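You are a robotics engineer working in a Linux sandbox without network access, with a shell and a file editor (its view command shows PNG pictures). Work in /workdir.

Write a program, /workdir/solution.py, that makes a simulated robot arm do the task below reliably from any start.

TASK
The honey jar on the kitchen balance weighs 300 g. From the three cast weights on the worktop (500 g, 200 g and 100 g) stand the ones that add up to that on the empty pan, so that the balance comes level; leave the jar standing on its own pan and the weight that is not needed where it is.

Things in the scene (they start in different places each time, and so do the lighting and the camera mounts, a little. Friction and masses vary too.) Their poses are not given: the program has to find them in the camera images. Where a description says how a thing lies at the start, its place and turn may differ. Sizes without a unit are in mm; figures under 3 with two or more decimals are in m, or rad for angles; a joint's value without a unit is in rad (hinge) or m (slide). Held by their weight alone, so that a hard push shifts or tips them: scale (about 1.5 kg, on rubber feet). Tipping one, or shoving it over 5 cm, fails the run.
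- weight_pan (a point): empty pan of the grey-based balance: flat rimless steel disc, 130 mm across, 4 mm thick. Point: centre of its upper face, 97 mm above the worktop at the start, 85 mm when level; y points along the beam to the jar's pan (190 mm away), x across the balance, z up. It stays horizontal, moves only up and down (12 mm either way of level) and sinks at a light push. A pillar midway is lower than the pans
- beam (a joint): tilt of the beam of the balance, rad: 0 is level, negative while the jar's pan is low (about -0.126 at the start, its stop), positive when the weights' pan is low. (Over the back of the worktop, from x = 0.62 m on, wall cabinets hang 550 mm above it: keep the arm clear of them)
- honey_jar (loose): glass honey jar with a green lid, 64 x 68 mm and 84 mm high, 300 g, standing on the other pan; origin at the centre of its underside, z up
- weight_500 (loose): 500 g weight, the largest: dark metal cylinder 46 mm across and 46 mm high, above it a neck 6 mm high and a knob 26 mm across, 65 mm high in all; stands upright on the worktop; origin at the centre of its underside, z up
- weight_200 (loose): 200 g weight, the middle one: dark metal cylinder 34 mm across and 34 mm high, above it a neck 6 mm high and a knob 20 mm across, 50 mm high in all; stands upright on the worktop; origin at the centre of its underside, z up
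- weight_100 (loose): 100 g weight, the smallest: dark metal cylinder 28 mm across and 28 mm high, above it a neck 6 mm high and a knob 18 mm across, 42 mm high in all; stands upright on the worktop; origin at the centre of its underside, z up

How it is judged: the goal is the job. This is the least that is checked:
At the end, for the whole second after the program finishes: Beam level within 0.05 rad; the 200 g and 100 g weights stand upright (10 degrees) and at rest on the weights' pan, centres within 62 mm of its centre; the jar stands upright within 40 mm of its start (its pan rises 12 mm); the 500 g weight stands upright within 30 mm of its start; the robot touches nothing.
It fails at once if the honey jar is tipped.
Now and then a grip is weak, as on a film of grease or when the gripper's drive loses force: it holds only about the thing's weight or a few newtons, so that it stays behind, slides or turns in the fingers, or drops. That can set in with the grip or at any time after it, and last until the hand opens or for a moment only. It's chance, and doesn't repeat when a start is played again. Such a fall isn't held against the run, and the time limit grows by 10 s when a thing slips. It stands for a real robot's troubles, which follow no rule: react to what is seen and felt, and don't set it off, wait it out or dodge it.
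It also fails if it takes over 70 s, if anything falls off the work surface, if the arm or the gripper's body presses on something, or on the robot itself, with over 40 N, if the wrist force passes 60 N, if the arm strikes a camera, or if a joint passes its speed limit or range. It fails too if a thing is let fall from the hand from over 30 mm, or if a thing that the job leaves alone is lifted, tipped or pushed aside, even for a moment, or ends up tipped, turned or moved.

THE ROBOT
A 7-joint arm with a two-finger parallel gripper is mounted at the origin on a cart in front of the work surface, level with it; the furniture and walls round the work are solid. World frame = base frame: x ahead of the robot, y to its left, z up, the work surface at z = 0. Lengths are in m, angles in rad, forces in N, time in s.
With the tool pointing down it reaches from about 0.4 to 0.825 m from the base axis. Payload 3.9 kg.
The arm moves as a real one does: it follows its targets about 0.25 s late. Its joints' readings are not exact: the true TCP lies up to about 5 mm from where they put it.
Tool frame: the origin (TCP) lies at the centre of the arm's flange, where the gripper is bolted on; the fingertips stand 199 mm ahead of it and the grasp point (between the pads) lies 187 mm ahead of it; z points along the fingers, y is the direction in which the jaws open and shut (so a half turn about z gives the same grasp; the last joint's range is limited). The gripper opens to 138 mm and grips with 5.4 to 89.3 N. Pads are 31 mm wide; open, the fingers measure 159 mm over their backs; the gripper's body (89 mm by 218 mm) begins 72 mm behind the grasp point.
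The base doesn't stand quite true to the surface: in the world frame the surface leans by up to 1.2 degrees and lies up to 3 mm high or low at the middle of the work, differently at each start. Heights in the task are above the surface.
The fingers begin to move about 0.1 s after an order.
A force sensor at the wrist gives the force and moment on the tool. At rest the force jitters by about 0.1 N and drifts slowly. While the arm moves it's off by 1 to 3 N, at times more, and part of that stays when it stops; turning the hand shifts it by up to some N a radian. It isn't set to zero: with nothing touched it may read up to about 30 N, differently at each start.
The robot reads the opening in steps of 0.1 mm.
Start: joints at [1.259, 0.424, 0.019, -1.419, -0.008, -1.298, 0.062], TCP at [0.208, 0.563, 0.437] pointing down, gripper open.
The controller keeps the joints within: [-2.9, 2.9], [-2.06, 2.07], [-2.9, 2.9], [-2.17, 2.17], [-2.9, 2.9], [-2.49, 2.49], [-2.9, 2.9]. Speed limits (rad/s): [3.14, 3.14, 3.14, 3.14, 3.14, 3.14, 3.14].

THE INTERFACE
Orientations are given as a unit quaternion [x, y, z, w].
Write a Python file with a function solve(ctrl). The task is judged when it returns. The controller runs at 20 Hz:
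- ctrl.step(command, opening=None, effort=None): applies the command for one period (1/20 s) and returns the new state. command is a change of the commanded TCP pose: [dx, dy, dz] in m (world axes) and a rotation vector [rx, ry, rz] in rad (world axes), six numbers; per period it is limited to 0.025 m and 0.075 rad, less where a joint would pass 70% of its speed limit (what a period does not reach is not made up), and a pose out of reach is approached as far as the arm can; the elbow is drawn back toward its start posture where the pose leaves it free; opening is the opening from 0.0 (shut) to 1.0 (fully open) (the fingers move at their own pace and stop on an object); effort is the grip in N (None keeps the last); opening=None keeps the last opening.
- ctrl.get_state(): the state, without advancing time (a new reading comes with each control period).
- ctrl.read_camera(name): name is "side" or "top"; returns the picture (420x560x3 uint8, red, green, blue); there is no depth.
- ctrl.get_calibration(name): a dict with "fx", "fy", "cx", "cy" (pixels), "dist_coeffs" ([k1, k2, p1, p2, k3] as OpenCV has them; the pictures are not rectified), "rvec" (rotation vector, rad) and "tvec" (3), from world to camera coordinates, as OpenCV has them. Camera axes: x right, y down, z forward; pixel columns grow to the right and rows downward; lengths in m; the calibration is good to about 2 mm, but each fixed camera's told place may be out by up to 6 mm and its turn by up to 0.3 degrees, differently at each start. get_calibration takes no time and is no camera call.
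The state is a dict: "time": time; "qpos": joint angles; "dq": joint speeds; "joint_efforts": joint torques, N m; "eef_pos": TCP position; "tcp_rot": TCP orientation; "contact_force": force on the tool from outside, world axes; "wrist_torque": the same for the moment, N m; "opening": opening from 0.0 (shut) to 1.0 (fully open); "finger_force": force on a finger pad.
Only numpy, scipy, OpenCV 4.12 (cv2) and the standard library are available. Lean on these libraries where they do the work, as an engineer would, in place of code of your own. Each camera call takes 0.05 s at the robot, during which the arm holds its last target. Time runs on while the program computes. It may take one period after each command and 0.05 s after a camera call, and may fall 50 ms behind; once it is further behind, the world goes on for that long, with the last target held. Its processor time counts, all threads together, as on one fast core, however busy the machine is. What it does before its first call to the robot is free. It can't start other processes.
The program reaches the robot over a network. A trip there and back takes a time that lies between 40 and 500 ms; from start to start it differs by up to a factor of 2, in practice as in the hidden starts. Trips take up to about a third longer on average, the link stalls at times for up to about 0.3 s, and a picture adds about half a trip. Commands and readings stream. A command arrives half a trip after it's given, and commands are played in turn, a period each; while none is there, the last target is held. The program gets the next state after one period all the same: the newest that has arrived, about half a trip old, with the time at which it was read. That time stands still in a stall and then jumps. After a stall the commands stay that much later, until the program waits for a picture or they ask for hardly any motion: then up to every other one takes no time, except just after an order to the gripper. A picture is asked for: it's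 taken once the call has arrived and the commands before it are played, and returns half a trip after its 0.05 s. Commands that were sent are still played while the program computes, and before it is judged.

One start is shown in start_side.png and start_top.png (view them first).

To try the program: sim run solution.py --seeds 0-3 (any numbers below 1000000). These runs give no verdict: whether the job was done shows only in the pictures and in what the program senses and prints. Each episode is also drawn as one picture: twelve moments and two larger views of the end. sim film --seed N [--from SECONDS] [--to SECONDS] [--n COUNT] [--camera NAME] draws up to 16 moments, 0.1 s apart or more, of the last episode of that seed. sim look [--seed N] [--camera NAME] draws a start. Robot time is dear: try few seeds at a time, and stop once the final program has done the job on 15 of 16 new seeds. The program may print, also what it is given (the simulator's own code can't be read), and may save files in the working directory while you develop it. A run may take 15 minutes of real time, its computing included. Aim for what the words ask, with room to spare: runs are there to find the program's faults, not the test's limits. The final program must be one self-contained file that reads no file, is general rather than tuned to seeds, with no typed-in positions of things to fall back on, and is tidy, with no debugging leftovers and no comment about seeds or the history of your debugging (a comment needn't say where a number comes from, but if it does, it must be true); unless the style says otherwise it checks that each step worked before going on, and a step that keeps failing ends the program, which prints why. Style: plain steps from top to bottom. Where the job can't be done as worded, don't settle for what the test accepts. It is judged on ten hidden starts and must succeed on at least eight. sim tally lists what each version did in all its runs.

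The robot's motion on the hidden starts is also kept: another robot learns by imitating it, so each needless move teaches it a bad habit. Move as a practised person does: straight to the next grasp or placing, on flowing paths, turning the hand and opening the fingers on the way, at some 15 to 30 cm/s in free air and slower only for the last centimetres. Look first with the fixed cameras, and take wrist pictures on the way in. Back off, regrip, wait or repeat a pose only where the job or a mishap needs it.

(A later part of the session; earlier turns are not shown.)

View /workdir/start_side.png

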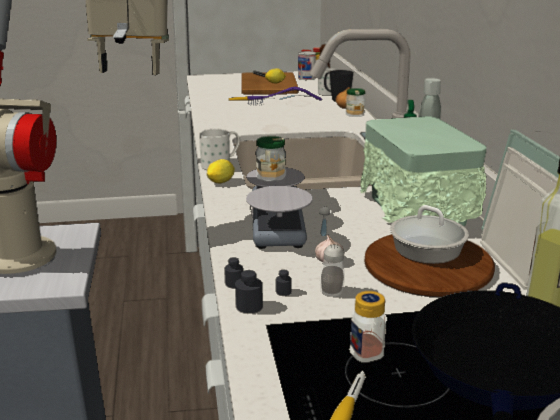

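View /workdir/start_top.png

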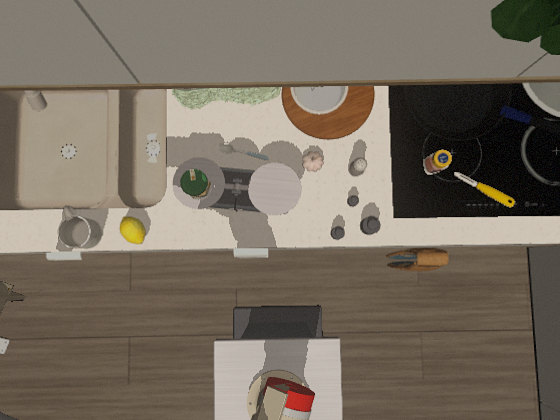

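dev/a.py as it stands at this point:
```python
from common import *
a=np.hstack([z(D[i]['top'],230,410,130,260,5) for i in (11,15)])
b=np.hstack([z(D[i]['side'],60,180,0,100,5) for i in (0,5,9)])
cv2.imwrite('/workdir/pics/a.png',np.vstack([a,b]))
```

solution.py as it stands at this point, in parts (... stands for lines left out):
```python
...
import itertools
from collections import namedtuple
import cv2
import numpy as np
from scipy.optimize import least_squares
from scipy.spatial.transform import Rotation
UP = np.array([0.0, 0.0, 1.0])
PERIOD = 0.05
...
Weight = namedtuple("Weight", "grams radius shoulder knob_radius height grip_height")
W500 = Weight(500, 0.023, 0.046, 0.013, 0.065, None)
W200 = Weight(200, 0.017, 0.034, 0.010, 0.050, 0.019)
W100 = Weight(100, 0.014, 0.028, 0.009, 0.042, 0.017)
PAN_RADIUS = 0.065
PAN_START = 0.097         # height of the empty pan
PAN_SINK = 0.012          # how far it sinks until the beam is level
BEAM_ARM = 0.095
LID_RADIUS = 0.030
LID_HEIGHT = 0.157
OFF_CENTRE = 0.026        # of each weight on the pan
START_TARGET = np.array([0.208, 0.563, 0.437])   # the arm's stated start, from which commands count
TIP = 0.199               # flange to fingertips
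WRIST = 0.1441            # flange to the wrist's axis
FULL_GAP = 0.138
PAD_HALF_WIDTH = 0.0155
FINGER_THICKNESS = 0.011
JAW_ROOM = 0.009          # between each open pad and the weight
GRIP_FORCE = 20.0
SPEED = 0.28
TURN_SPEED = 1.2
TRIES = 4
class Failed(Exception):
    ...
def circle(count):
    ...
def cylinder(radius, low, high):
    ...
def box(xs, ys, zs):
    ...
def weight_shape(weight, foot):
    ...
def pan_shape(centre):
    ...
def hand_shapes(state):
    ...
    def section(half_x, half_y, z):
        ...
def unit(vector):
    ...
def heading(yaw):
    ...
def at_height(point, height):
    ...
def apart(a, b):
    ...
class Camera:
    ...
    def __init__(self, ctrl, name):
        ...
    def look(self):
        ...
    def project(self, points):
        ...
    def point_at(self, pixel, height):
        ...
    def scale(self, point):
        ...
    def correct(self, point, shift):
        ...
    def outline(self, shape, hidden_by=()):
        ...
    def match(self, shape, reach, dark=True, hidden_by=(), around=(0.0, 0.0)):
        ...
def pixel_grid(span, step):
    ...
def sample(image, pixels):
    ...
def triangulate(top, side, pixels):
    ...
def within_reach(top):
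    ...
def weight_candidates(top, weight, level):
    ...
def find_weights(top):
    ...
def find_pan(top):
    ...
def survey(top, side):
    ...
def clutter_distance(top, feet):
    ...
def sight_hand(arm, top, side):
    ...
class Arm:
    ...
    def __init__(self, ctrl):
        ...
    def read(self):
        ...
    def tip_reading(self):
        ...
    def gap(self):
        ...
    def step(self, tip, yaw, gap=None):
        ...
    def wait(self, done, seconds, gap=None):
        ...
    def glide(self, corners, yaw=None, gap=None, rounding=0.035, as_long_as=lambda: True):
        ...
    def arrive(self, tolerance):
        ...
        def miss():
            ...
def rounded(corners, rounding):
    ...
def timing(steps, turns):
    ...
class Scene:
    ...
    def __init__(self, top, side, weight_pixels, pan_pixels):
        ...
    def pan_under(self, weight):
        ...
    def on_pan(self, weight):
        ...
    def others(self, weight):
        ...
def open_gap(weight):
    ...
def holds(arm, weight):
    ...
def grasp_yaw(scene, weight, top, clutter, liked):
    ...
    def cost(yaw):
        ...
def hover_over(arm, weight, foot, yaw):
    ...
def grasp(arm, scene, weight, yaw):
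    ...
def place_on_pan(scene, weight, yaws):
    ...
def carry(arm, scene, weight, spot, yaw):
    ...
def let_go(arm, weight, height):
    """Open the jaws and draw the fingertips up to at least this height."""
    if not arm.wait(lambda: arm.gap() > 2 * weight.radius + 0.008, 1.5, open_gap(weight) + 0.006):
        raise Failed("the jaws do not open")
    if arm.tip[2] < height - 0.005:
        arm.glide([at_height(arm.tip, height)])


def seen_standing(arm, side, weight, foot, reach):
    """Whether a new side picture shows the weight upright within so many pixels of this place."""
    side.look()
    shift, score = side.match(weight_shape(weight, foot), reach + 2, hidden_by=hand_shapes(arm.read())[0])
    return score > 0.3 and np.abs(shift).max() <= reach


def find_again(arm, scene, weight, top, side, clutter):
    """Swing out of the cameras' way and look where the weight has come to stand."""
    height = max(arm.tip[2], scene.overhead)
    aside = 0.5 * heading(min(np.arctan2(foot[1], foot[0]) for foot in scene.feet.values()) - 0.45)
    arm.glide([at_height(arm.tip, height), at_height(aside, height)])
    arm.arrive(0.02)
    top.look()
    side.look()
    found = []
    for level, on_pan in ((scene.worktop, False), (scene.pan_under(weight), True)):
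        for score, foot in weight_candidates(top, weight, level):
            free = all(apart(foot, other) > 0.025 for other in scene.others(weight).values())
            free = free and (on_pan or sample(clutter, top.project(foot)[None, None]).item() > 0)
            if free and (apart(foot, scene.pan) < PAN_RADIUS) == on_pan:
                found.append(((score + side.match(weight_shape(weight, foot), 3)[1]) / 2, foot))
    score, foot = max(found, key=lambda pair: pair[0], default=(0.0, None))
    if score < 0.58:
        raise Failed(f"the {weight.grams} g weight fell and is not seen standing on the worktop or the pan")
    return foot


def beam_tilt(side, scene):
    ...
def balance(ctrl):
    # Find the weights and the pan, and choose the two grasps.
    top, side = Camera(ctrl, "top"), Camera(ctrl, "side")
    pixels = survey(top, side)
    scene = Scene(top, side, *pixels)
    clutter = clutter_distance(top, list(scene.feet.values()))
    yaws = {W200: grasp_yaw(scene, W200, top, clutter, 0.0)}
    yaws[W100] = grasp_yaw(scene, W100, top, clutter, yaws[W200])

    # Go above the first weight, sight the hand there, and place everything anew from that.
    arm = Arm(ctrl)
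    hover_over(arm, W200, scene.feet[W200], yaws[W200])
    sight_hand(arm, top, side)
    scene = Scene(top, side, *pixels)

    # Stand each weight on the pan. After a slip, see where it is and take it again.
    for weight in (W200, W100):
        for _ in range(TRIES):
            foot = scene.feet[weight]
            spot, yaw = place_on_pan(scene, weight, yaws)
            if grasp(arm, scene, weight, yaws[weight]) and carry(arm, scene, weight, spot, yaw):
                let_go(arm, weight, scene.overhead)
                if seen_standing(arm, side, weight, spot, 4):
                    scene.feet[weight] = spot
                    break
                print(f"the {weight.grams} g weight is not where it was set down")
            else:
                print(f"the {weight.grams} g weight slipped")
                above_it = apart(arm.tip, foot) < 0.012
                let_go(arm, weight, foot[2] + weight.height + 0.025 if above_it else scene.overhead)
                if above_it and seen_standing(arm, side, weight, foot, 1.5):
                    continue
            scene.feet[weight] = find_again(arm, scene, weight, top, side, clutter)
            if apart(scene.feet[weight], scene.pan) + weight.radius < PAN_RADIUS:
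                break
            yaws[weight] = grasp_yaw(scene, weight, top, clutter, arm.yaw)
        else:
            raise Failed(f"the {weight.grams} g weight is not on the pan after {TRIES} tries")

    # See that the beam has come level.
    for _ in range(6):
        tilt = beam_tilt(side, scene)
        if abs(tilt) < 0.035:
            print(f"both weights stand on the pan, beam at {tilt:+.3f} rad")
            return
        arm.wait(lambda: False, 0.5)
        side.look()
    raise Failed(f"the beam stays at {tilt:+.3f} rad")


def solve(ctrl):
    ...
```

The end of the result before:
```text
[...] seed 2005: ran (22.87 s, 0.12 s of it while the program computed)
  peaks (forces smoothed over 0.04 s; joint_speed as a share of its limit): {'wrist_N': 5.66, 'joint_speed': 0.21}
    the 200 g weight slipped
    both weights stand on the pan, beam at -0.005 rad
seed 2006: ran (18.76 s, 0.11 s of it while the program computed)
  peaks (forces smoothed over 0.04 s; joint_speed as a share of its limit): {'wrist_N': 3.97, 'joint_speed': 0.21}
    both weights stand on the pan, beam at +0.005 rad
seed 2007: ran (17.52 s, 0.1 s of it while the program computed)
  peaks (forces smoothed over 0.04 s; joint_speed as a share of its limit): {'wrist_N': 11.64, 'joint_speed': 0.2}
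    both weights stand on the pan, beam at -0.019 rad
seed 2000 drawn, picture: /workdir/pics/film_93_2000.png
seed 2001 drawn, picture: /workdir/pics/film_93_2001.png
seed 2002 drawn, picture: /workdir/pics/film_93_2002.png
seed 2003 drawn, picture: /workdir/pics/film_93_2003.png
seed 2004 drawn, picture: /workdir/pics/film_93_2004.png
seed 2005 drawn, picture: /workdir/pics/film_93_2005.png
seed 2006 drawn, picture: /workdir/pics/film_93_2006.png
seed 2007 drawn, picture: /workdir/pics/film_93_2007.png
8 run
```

```bash
cd /workdir; sim run solution.py --seeds 2008-2015 | grep -v -e printed -e drawn; python3 - <<'E'
import cv2,glob,numpy as np
T=[]
for s in range(2000,2016):
    a=cv2.imread(glob.glob(f'pics/film_*_{s}.png')[-1])[775:1045,780:1020]
    a=cv2.resize(a,None,fx=2,fy=2,interpolation=cv2.INTER_CUBIC)[40:480];cv2.putText(a,str(s),(5,25),0,.8,(0,0,255),2);T.append(a)
cv2.imwrite('pics/a.png',np.vstack([np.hstack(T[i:i+4]) for i in range(0,16,4)]))
E
```

View /workdir/pics/a.png

View /workdir/pics/film_93_2000.png

```text
seed 2008: ran (17.67 s, 0.1 s of it while the program computed)
  peaks (forces smoothed over 0.04 s; joint_speed as a share of its limit): {'wrist_N': 7.74, 'joint_speed': 0.19}
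    both weights stand on the pan, beam at -0.005 rad
seed 2009: ran (24.29 s, 0.11 s of it while the program computed)
  peaks (forces smoothed over 0.04 s; joint_speed as a share of its limit): {'wrist_N': 4.77, 'joint_speed': 0.2}
    the 100 g weight slipped
    both weights stand on the pan, beam at +0.014 rad
seed 2010: ran (18.22 s, 0.08 s of it while the program computed)
  peaks (forces smoothed over 0.04 s; joint_speed as a share of its limit): {'wrist_N': 8.22, 'joint_speed': 0.22}
    both weights stand on the pan, beam at -0.005 rad
seed 2011: ran (16.35 s, 0.1 s of it while the program computed)
  peaks (forces smoothed over 0.04 s; joint_speed as a share of its limit): {'wrist_N': 12.38, 'joint_speed': 0.2}
    both weights stand on the pan, beam at +0.004 rad
seed 2012: ran (16.57 s, 0.08 s of it while the program computed)
  peaks (forces smoothed over 0.04 s; joint_speed as a share of its limit): {'wrist_N': 6.28, 'joint_speed': 0.46}
    both weights stand on the pan, beam at -0.000 rad
seed 2013: ran (17.34 s, 0.09 s of it while the program computed)
  peaks (forces smoothed over 0.04 s; joint_speed as a share of its limit): {'wrist_N': 13.24, 'joint_speed': 0.25}
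    both weights stand on the pan, beam at -0.009 rad
seed 2014: ran (23.77 s, 0.11 s of it while the program computed)
  peaks (forces smoothed over 0.04 s; joint_speed as a share of its limit): {'wrist_N': 7.57, 'joint_speed': 0.2}
    the 200 g weight slipped
    both weights stand on the pan, beam at -0.000 rad
seed 2015: ran (17.65 s, 0.1 s of it while the program computed)
  peaks (forces smoothed over 0.04 s; joint_speed as a share of its limit): {'wrist_N': 4.19, 'joint_speed': 0.21}
    both weights stand on the pan, beam at -0.024 rad
8 run
```

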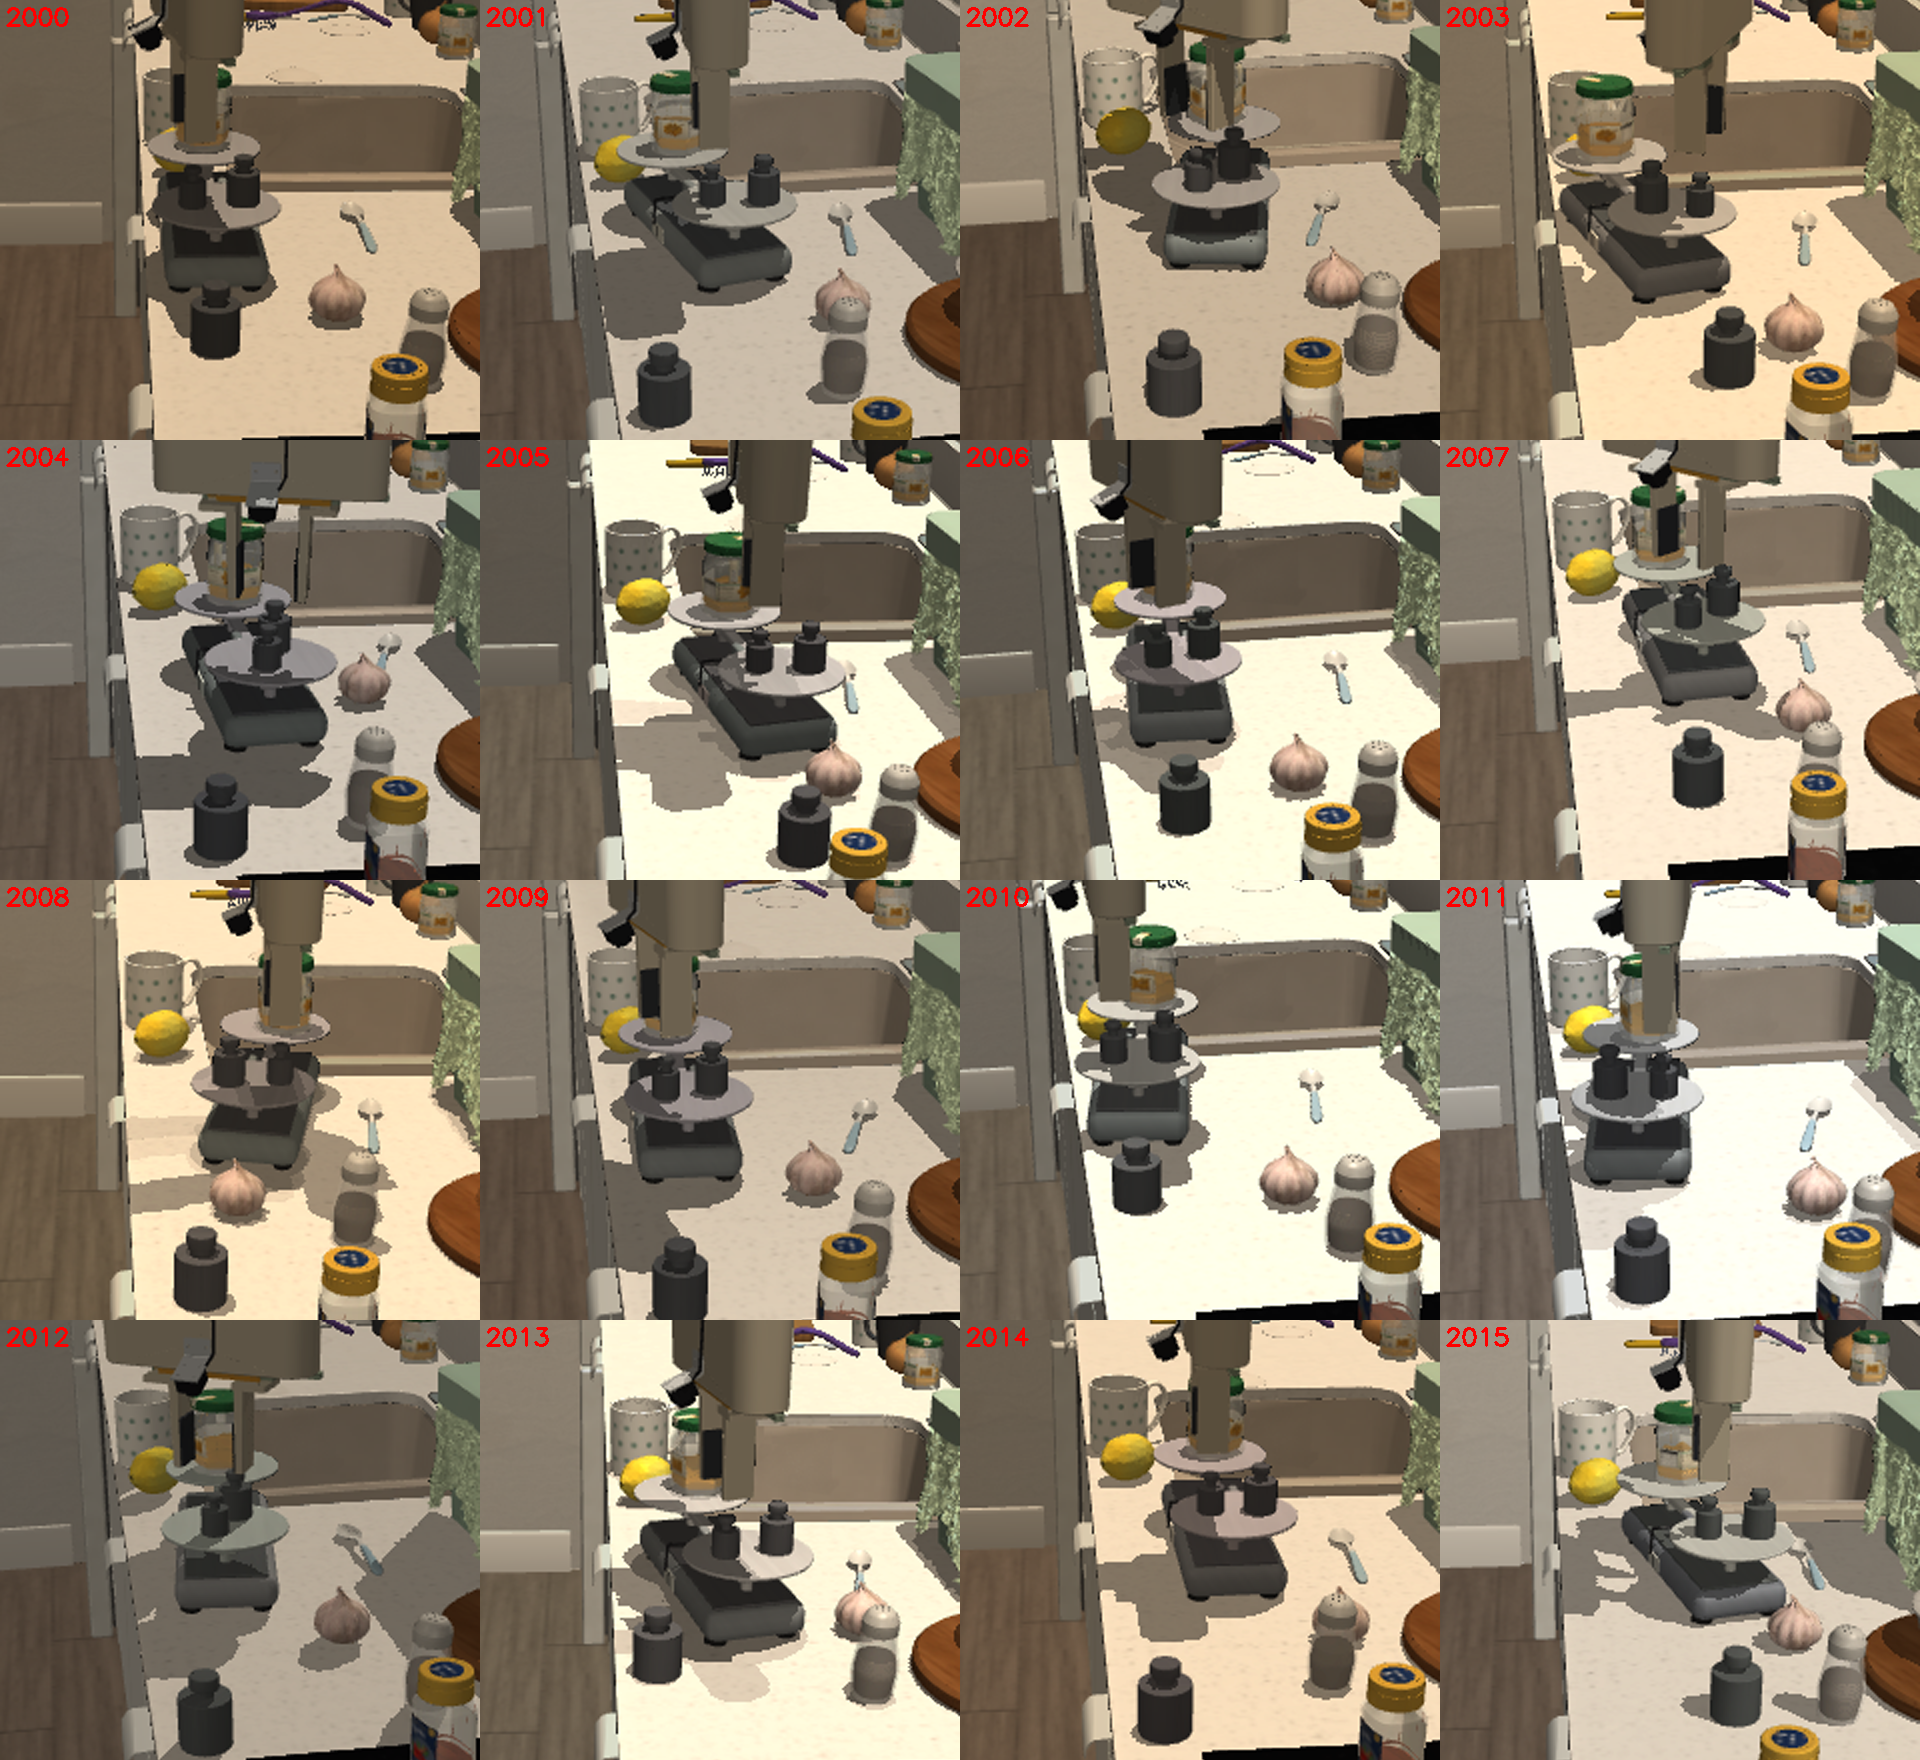

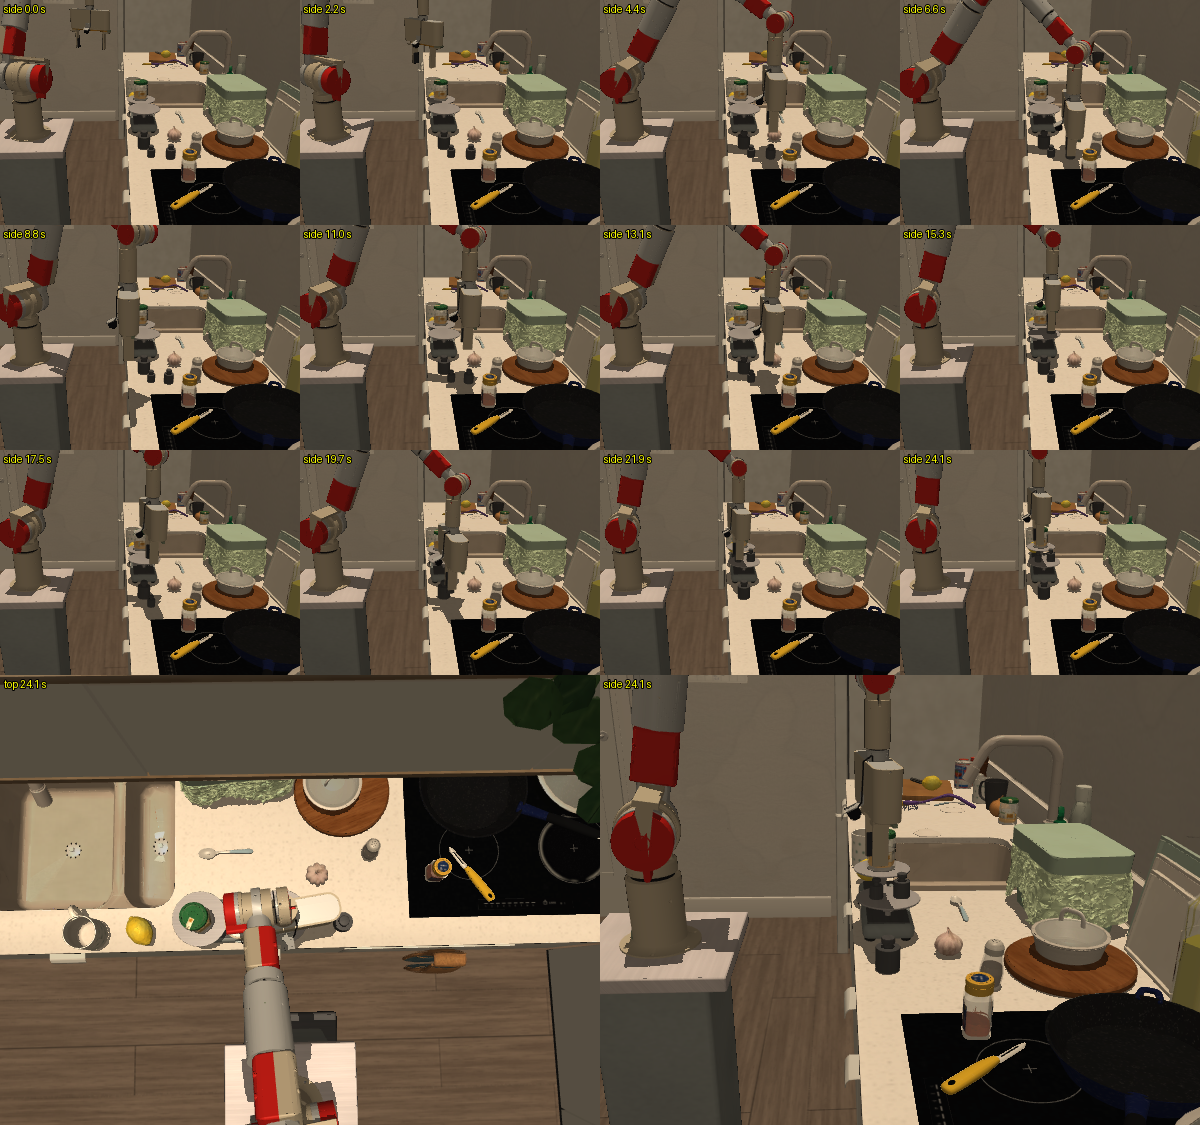

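```bash
cd /workdir; sim film --seed 2000 --from 6.0 --to 8.3 --n 16 --camera side; sim film --seed 2005 --from 6.0 --to 8.3 --n 16 --camera side; sim film --seed 2014 --from 6.0 --to 8.3 --n 16 --camera side;  sim film --seed 2004 --from 12.2 --to 14.8 --n 16 --camera side; sim film --seed 2009 --from 12.5 --to 15.3 --n 16 --camera side; python3 - <<'E'
import cv2,glob,numpy as np
R=[]
for s in (2000,2005,2014,2004,2009):
    a=cv2.imread(sorted(glob.glob(f'pics/part_*_{s}.png'))[-1])
    R.append(np.hstack([cv2.resize(a[225*(k//4)+70:225*(k//4)+190,300*(k%4)+118:300*(k%4)+188],None,fx=1.75,fy=1.75,interpolation=cv2.INTER_CUBIC) for k in range(16)]))
cv2.imwrite('pics/a.png',np.vstack(R))
E
```

View /workdir/pics/a.png

```text
picture: /workdir/pics/part_1_2000.png
picture: /workdir/pics/part_2_2005.png
picture: /workdir/pics/part_3_2014.png
picture: /workdir/pics/part_4_2004.png
picture: /workdir/pics/part_5_2009.png
```

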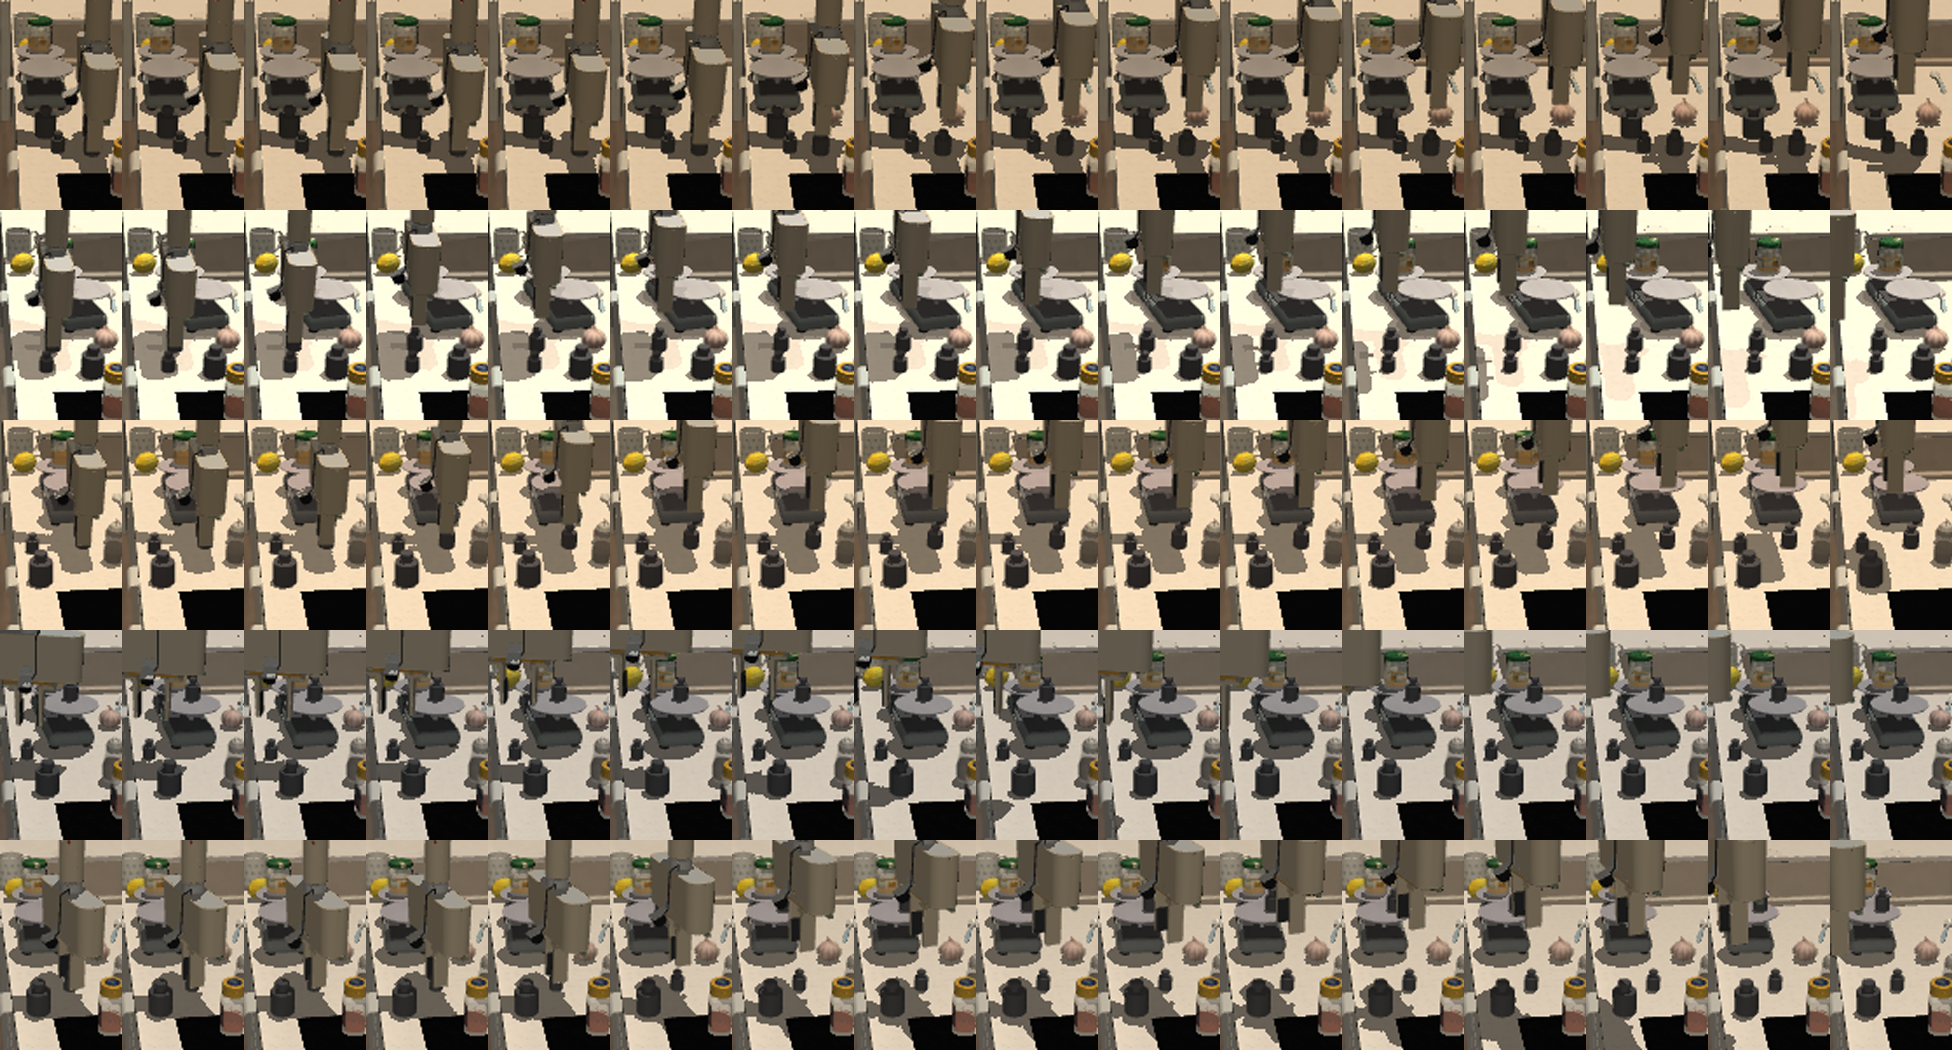

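```bash
cd /workdir; for p in "2000 9.5" "2005 9.2" "2014 9.5" "2004 14.6" "2009 16.0"; do set -- $p; sim film --seed $1 --from 1.0 --to $2 --n 2 --camera top; done; python3 - <<'E'
import cv2,glob,numpy as np,os
R=[]
for s in (2000,2005,2014,2004,2009):
    a=cv2.imread(max(glob.glob(f'pics/part_*_{s}.png'),key=os.path.getmtime),0);print(a.shape)
    w=a.shape[1]//2 if a.shape[1]/a.shape[0]<3 else a.shape[1]//4
    k=w/560;c=np.dstack([a[:,w:2*w],a[:,w:2*w],a[:,:w]])[int(150*k):int(260*k),int(290*k):int(400*k)]
    R.append(cv2.resize(c,(390,390),interpolation=cv2.INTER_CUBIC))
cv2.imwrite('pics/a.png',np.hstack(R))
E
```

View /workdir/pics/a.png

```text
picture: /workdir/pics/part_6_2000.png
picture: /workdir/pics/part_7_2005.png
picture: /workdir/pics/part_8_2014.png
picture: /workdir/pics/part_9_2004.png
picture: /workdir/pics/part_10_2009.png
(450, 1200)
(450, 1200)
(450, 1200)
(450, 1200)
(450, 1200)
```

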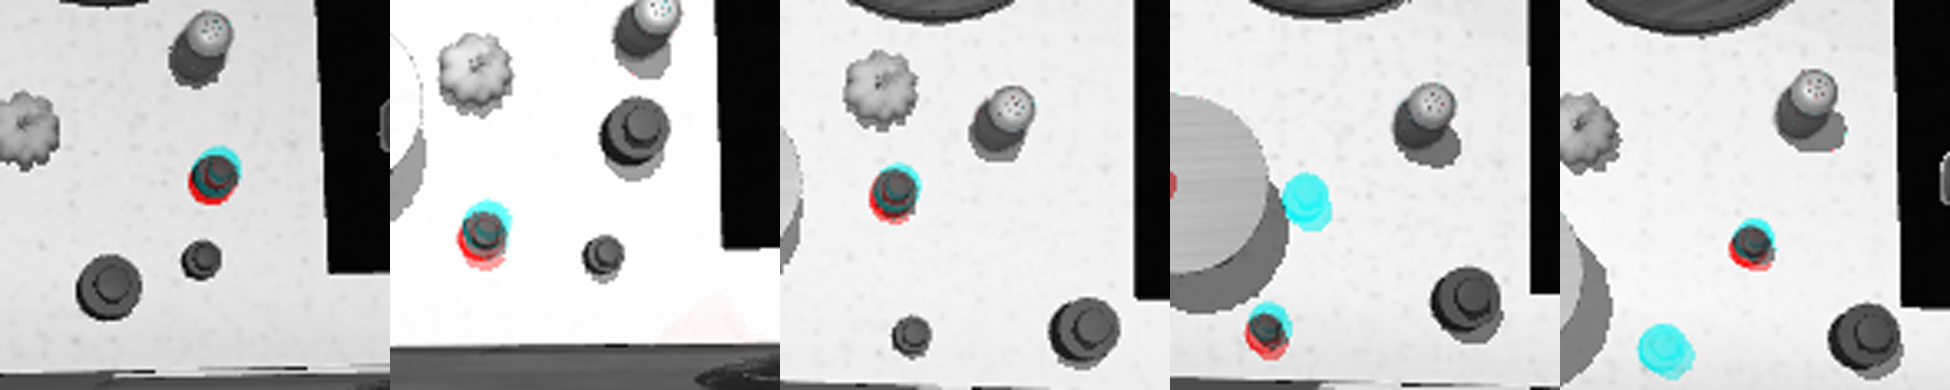

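```bash
cd /workdir; python3 - <<'E'
s=open('solution.py').read()
def rep(a,b):
    global s
    assert s.count(a)==1,a
    s=s.replace(a,b)
a=s.index("def seen_standing("); b=s.index("def find_again(")
s=s[:a]+'''def seen_standing(arm, side, weight, foot, reach):
    """The pixel shift at which a new side picture shows the weight upright near this place, or None."""
    side.look()
    shift, score = side.match(weight_shape(weight, foot), reach + 2, hidden_by=hand_shapes(arm.read())[0])
    return shift if score > 0.3 and np.abs(shift).max() <= reach else None


def left_behind(arm, side, weight, foot):
    """Where a weight stands that slid out at lift-off, or None if it is not there. The hand sways
    toward the base as it starts to rise, so the weight may have been dragged along that line."""
    shift = seen_standing(arm, side, weight, foot, 8)
    if shift is None:
        return None
    outward = 0.001 * unit(at_height(foot, 0.0))
    pixels = side.project(foot + outward) - side.project(foot)
    drag = shift[0] / pixels[0]
    return foot + drag * outward if abs(shift[1] - drag * pixels[1]) < 2 else None


'''+s[b:]
rep("if seen_standing(arm, side, weight, spot, 4):","if seen_standing(arm, side, weight, spot, 4) is not None:")
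rep('''                if above_it and seen_standing(arm, side, weight, foot, 1.5):
''','''                foot = left_behind(arm, side, weight, foot) if above_it else None
                if foot is not None:
                    scene.feet[weight] = foot
''')
rep("apart(arm.tip, foot) < 0.012","apart(arm.tip, foot) < 0.015")
open('solution.py','w').write(s)
E
sim run solution.py --seeds 3000-3007 | grep -v -e printed -e drawn
```

```text
seed 3000: ran (18.12 s, 0.11 s of it while the program computed)
  peaks (forces smoothed over 0.04 s; joint_speed as a share of its limit): {'wrist_N': 8.92, 'joint_speed': 0.45}
    both weights stand on the pan, beam at -0.022 rad
seed 3001: ran (19.02 s, 0.11 s of it while the program computed)
  peaks (forces smoothed over 0.04 s; joint_speed as a share of its limit): {'wrist_N': 15.19, 'joint_speed': 0.21}
    both weights stand on the pan, beam at -0.014 rad
seed 3002: ran (17.83 s, 0.12 s of it while the program computed)
  peaks (forces smoothed over 0.04 s; joint_speed as a share of its limit): {'wrist_N': 9.13, 'joint_speed': 0.19}
    both weights stand on the pan, beam at -0.018 rad
seed 3003: ran (20.12 s, 0.11 s of it while the program computed)
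  peaks (forces smoothed over 0.04 s; joint_speed as a share of its limit): {'wrist_N': 8.77, 'joint_speed': 0.21}
    the 200 g weight slipped
    both weights stand on the pan, beam at -0.009 rad
seed 3004: ran (16.31 s, 0.09 s of it while the program computed)
  peaks (forces smoothed over 0.04 s; joint_speed as a share of its limit): {'wrist_N': 10.55, 'joint_speed': 0.19}
    both weights stand on the pan, beam at -0.000 rad
seed 3005: ran (20.3 s, 0.08 s of it while the program computed)
  peaks (forces smoothed over 0.04 s; joint_speed as a share of its limit): {'wrist_N': 15.1, 'joint_speed': 0.22}
    the 200 g weight slipped
    both weights stand on the pan, beam at -0.000 rad
seed 3006: ran (17.84 s, 0.09 s of it while the program computed)
  peaks (forces smoothed over 0.04 s; joint_speed as a share of its limit): {'wrist_N': 6.33, 'joint_speed': 0.21}
    both weights stand on the pan, beam at -0.000 rad
seed 3007: ran (17.19 s, 0.11 s of it while the program computed)
  peaks (forces smoothed over 0.04 s; joint_speed as a share of its limit): {'wrist_N': 7.92, 'joint_speed': 0.19}
    both weights stand on the pan, beam at -0.009 rad
8 run
```

```bash
cd /workdir; sim run solution.py --seeds 3008-3015 | grep -v -e printed -e drawn; python3 - <<'E'
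import cv2,glob,numpy as np
T=[]
for s in range(3000,3016):
    a=cv2.imread(glob.glob(f'pics/film_*_{s}.png')[-1])[775:1045,780:1020]
    a=cv2.resize(a,None,fx=2,fy=2,interpolation=cv2.INTER_CUBIC)[40:480];cv2.putText(a,str(s),(5,25),0,.8,(0,0,255),2);T.append(a)
cv2.imwrite('pics/a.png',np.vstack([np.hstack(T[i:i+4]) for i in range(0,16,4)]))
E
sim tally
```

View /workdir/pics/a.png

```text
seed 3008: ran (18.38 s, 0.13 s of it while the program computed)
  peaks (forces smoothed over 0.04 s; joint_speed as a share of its limit): {'wrist_N': 11.44, 'joint_speed': 0.21}
    both weights stand on the pan, beam at -0.000 rad
seed 3009: ran (16.47 s, 0.09 s of it while the program computed)
  peaks (forces smoothed over 0.04 s; joint_speed as a share of its limit): {'wrist_N': 5.61, 'joint_speed': 0.19}
    both weights stand on the pan, beam at +0.019 rad
seed 3010: ran (17.53 s, 0.11 s of it while the program computed)
  peaks (forces smoothed over 0.04 s; joint_speed as a share of its limit): {'wrist_N': 6.35, 'joint_speed': 0.21}
    both weights stand on the pan, beam at -0.005 rad
seed 3011: ran (18.06 s, 0.11 s of it while the program computed)
  peaks (forces smoothed over 0.04 s; joint_speed as a share of its limit): {'wrist_N': 9.49, 'joint_speed': 0.21}
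    both weights stand on the pan, beam at -0.000 rad
seed 3012: ran (19.08 s, 0.1 s of it while the program computed)
  peaks (forces smoothed over 0.04 s; joint_speed as a share of its limit): {'wrist_N': 6.34, 'joint_speed': 0.47}
    the 200 g weight slipped
    both weights stand on the pan, beam at -0.005 rad
seed 3013: ran (17.22 s, 0.09 s of it while the program computed)
  peaks (forces smoothed over 0.04 s; joint_speed as a share of its limit): {'wrist_N': 7.81, 'joint_speed': 0.21}
    both weights stand on the pan, beam at -0.014 rad
seed 3014: ran (16.78 s, 0.1 s of it while the program computed)
  peaks (forces smoothed over 0.04 s; joint_speed as a share of its limit): {'wrist_N': 10.62, 'joint_speed': 0.21}
    both weights stand on the pan, beam at -0.019 rad
seed 3015: ran (17.13 s, 0.1 s of it while the program computed)
  peaks (forces smoothed over 0.04 s; joint_speed as a share of its limit): {'wrist_N': 9.93, 'joint_speed': 0.21}
    both weights stand on the pan, beam at -0.005 rad
8 run
version 1, dev/capture.py: 2 runs, on seeds 0-1; peak wrist force 1 N, highest fall 0 mm, largest shift of a thing to be left alone 2 mm
version 2, dev/capture.py: 58 runs, on seeds 2-19,100-139; peak wrist force 3 N, highest fall 0 mm, largest shift of a thing to be left alone 3 mm
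version 3, dev/explore.py: 2 runs, on seeds 0,9; peak wrist force 2 N, highest fall 0 mm, largest shift of a thing to be left alone 3 mm
version 4, dev/try.py: 2 runs, on seeds 0,15; peak wrist force 13 N, highest fall 0 mm, largest shift of a thing to be left alone 12 mm
version 5, dev/try.py: 8 runs, on seeds 1-8; peak wrist force 14 N, highest fall 0 mm, largest shift of a thing to be left alone 12 mm
version 6, dev/dropA.py: 1 runs, on seeds 9; peak wrist force 12 N, highest fall 52 mm, largest shift of a thing to be left alone 3 mm
version 7, dev/dropB.py: 1 runs, on seeds 10; peak wrist force 15 N, highest fall 11 mm, largest shift of a thing to be left alone 12 mm
version 8, dev/try.py: 10 runs, on seeds 14,103,110-111,121,126,128,131,135-136; peak wrist force 12 N, highest fall 1 mm, largest shift of a thing to be left alone 12 mm
version 9, dev/dropC.py: 1 runs, on seeds 11; peak wrist force 12 N, highest fall 0 mm, largest shift of a thing to be left alone 12 mm
version 10, solution.py: 16 runs, on seeds 2000-2015; peak wrist force 13 N, highest fall 1 mm, largest shift of a thing to be left alone 12 mm
version 11, solution.py as it stands: 16 runs, on seeds 3000-3015; peak wrist force 15 N, highest fall 0 mm, largest shift of a thing to be left alone 12 mm
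```

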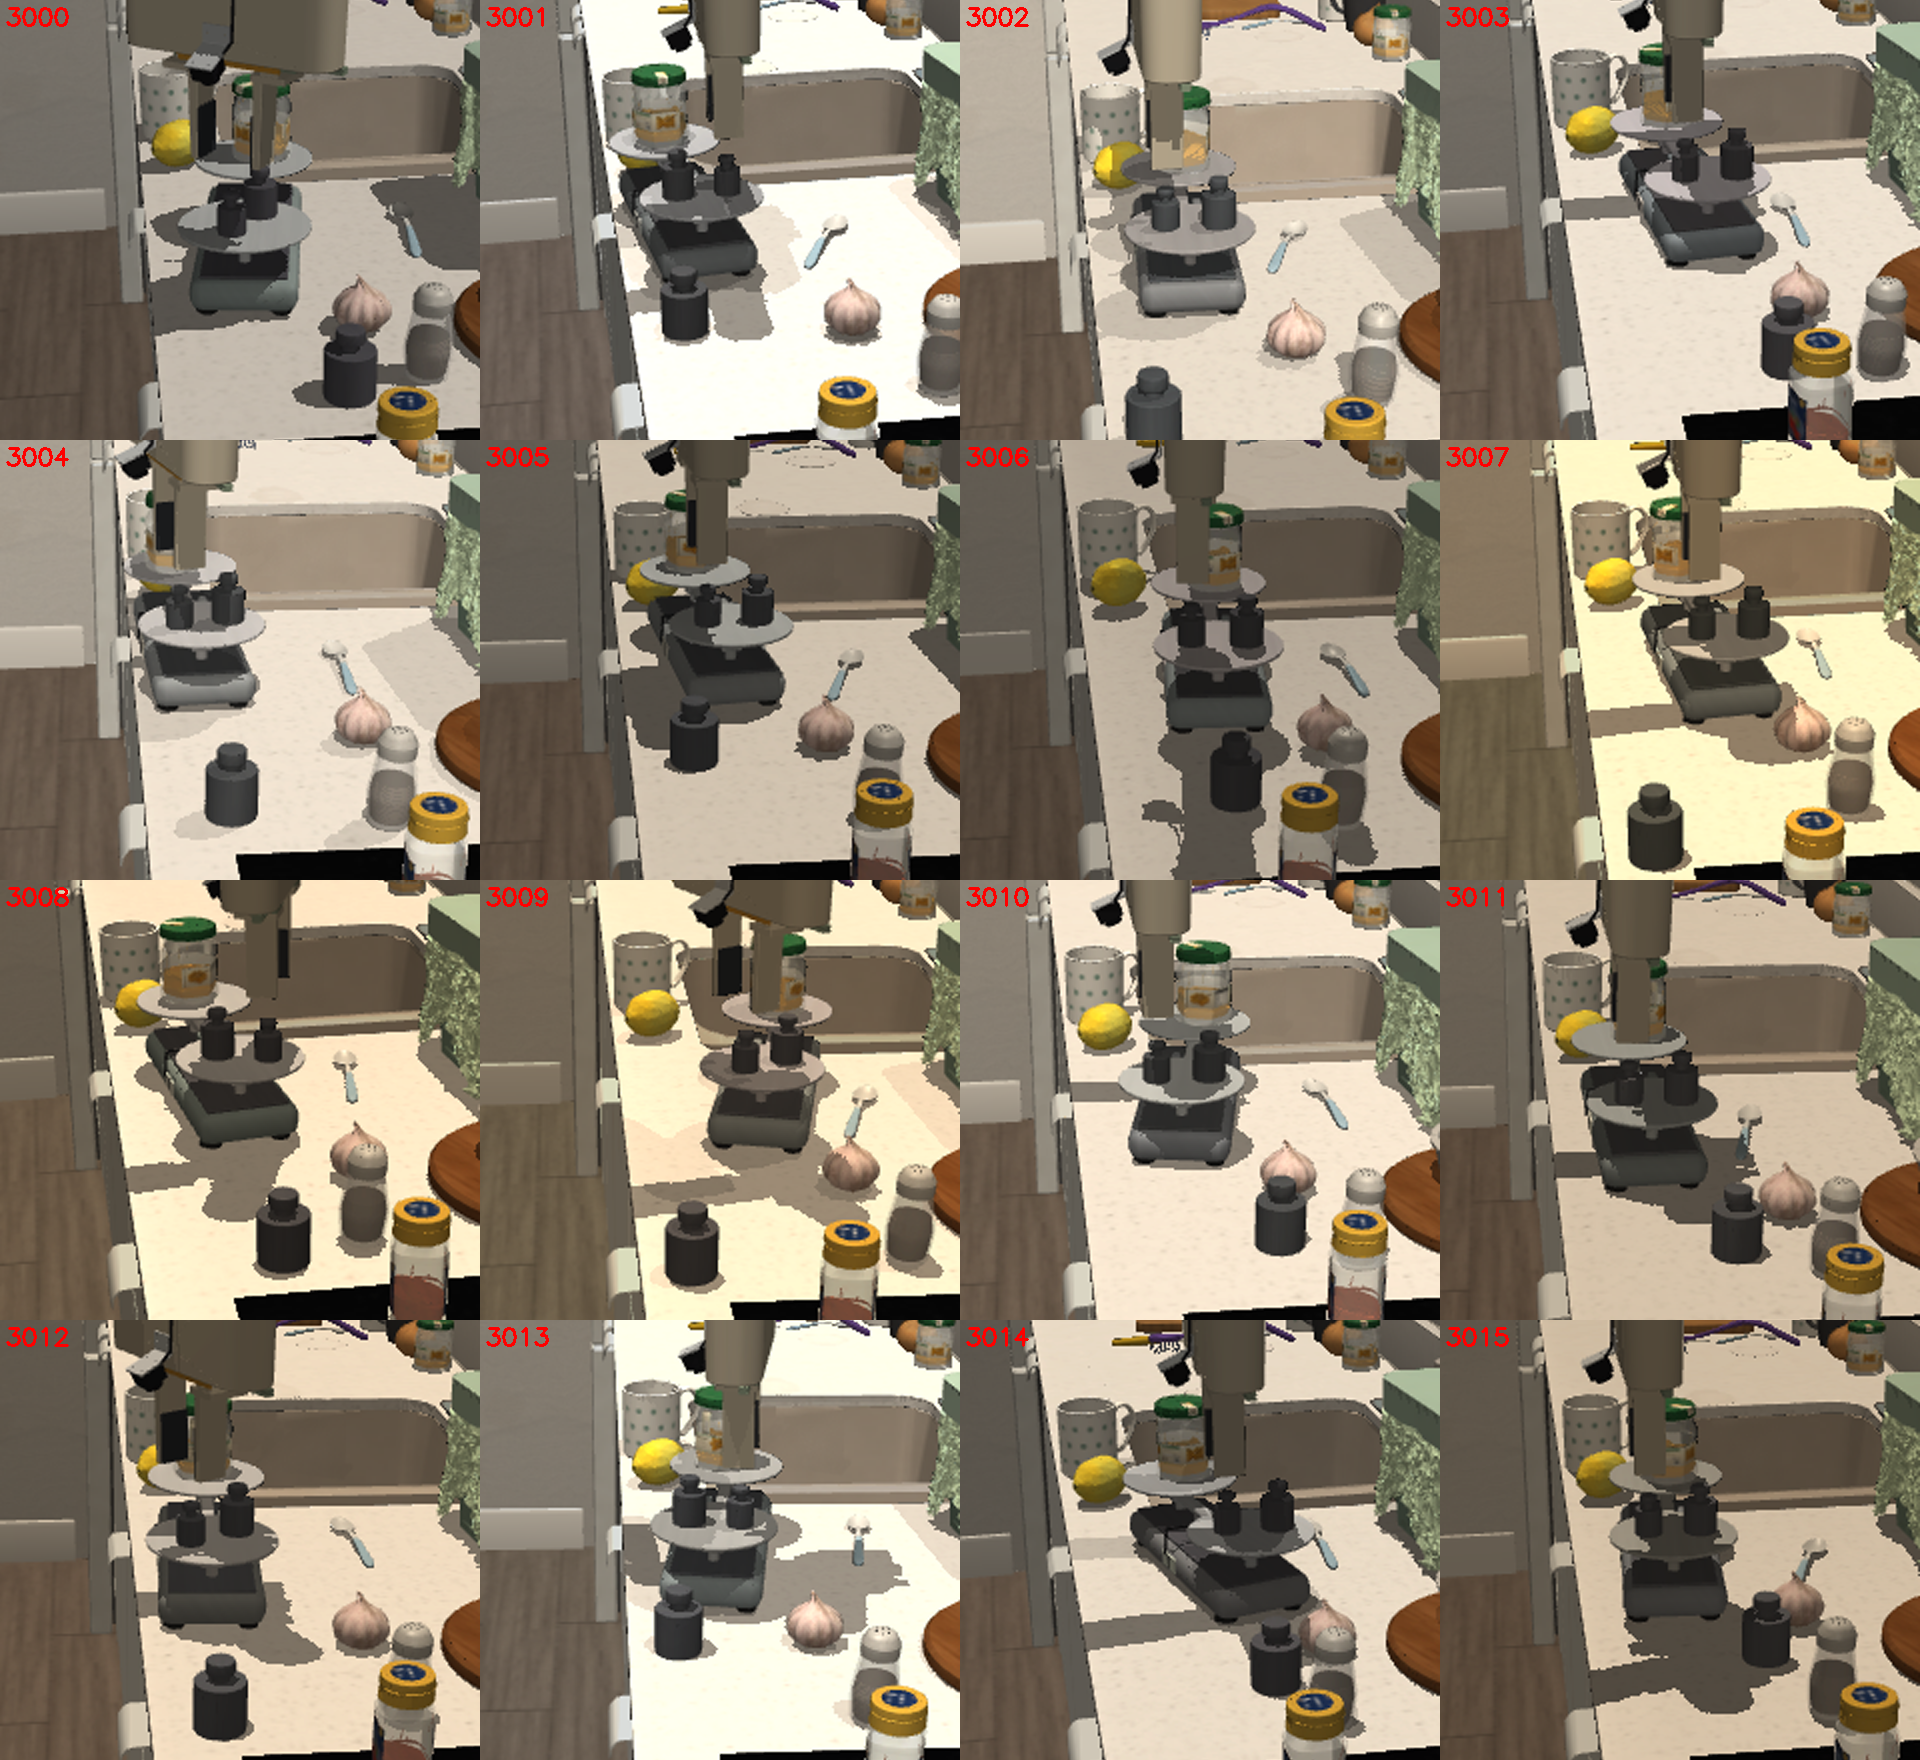

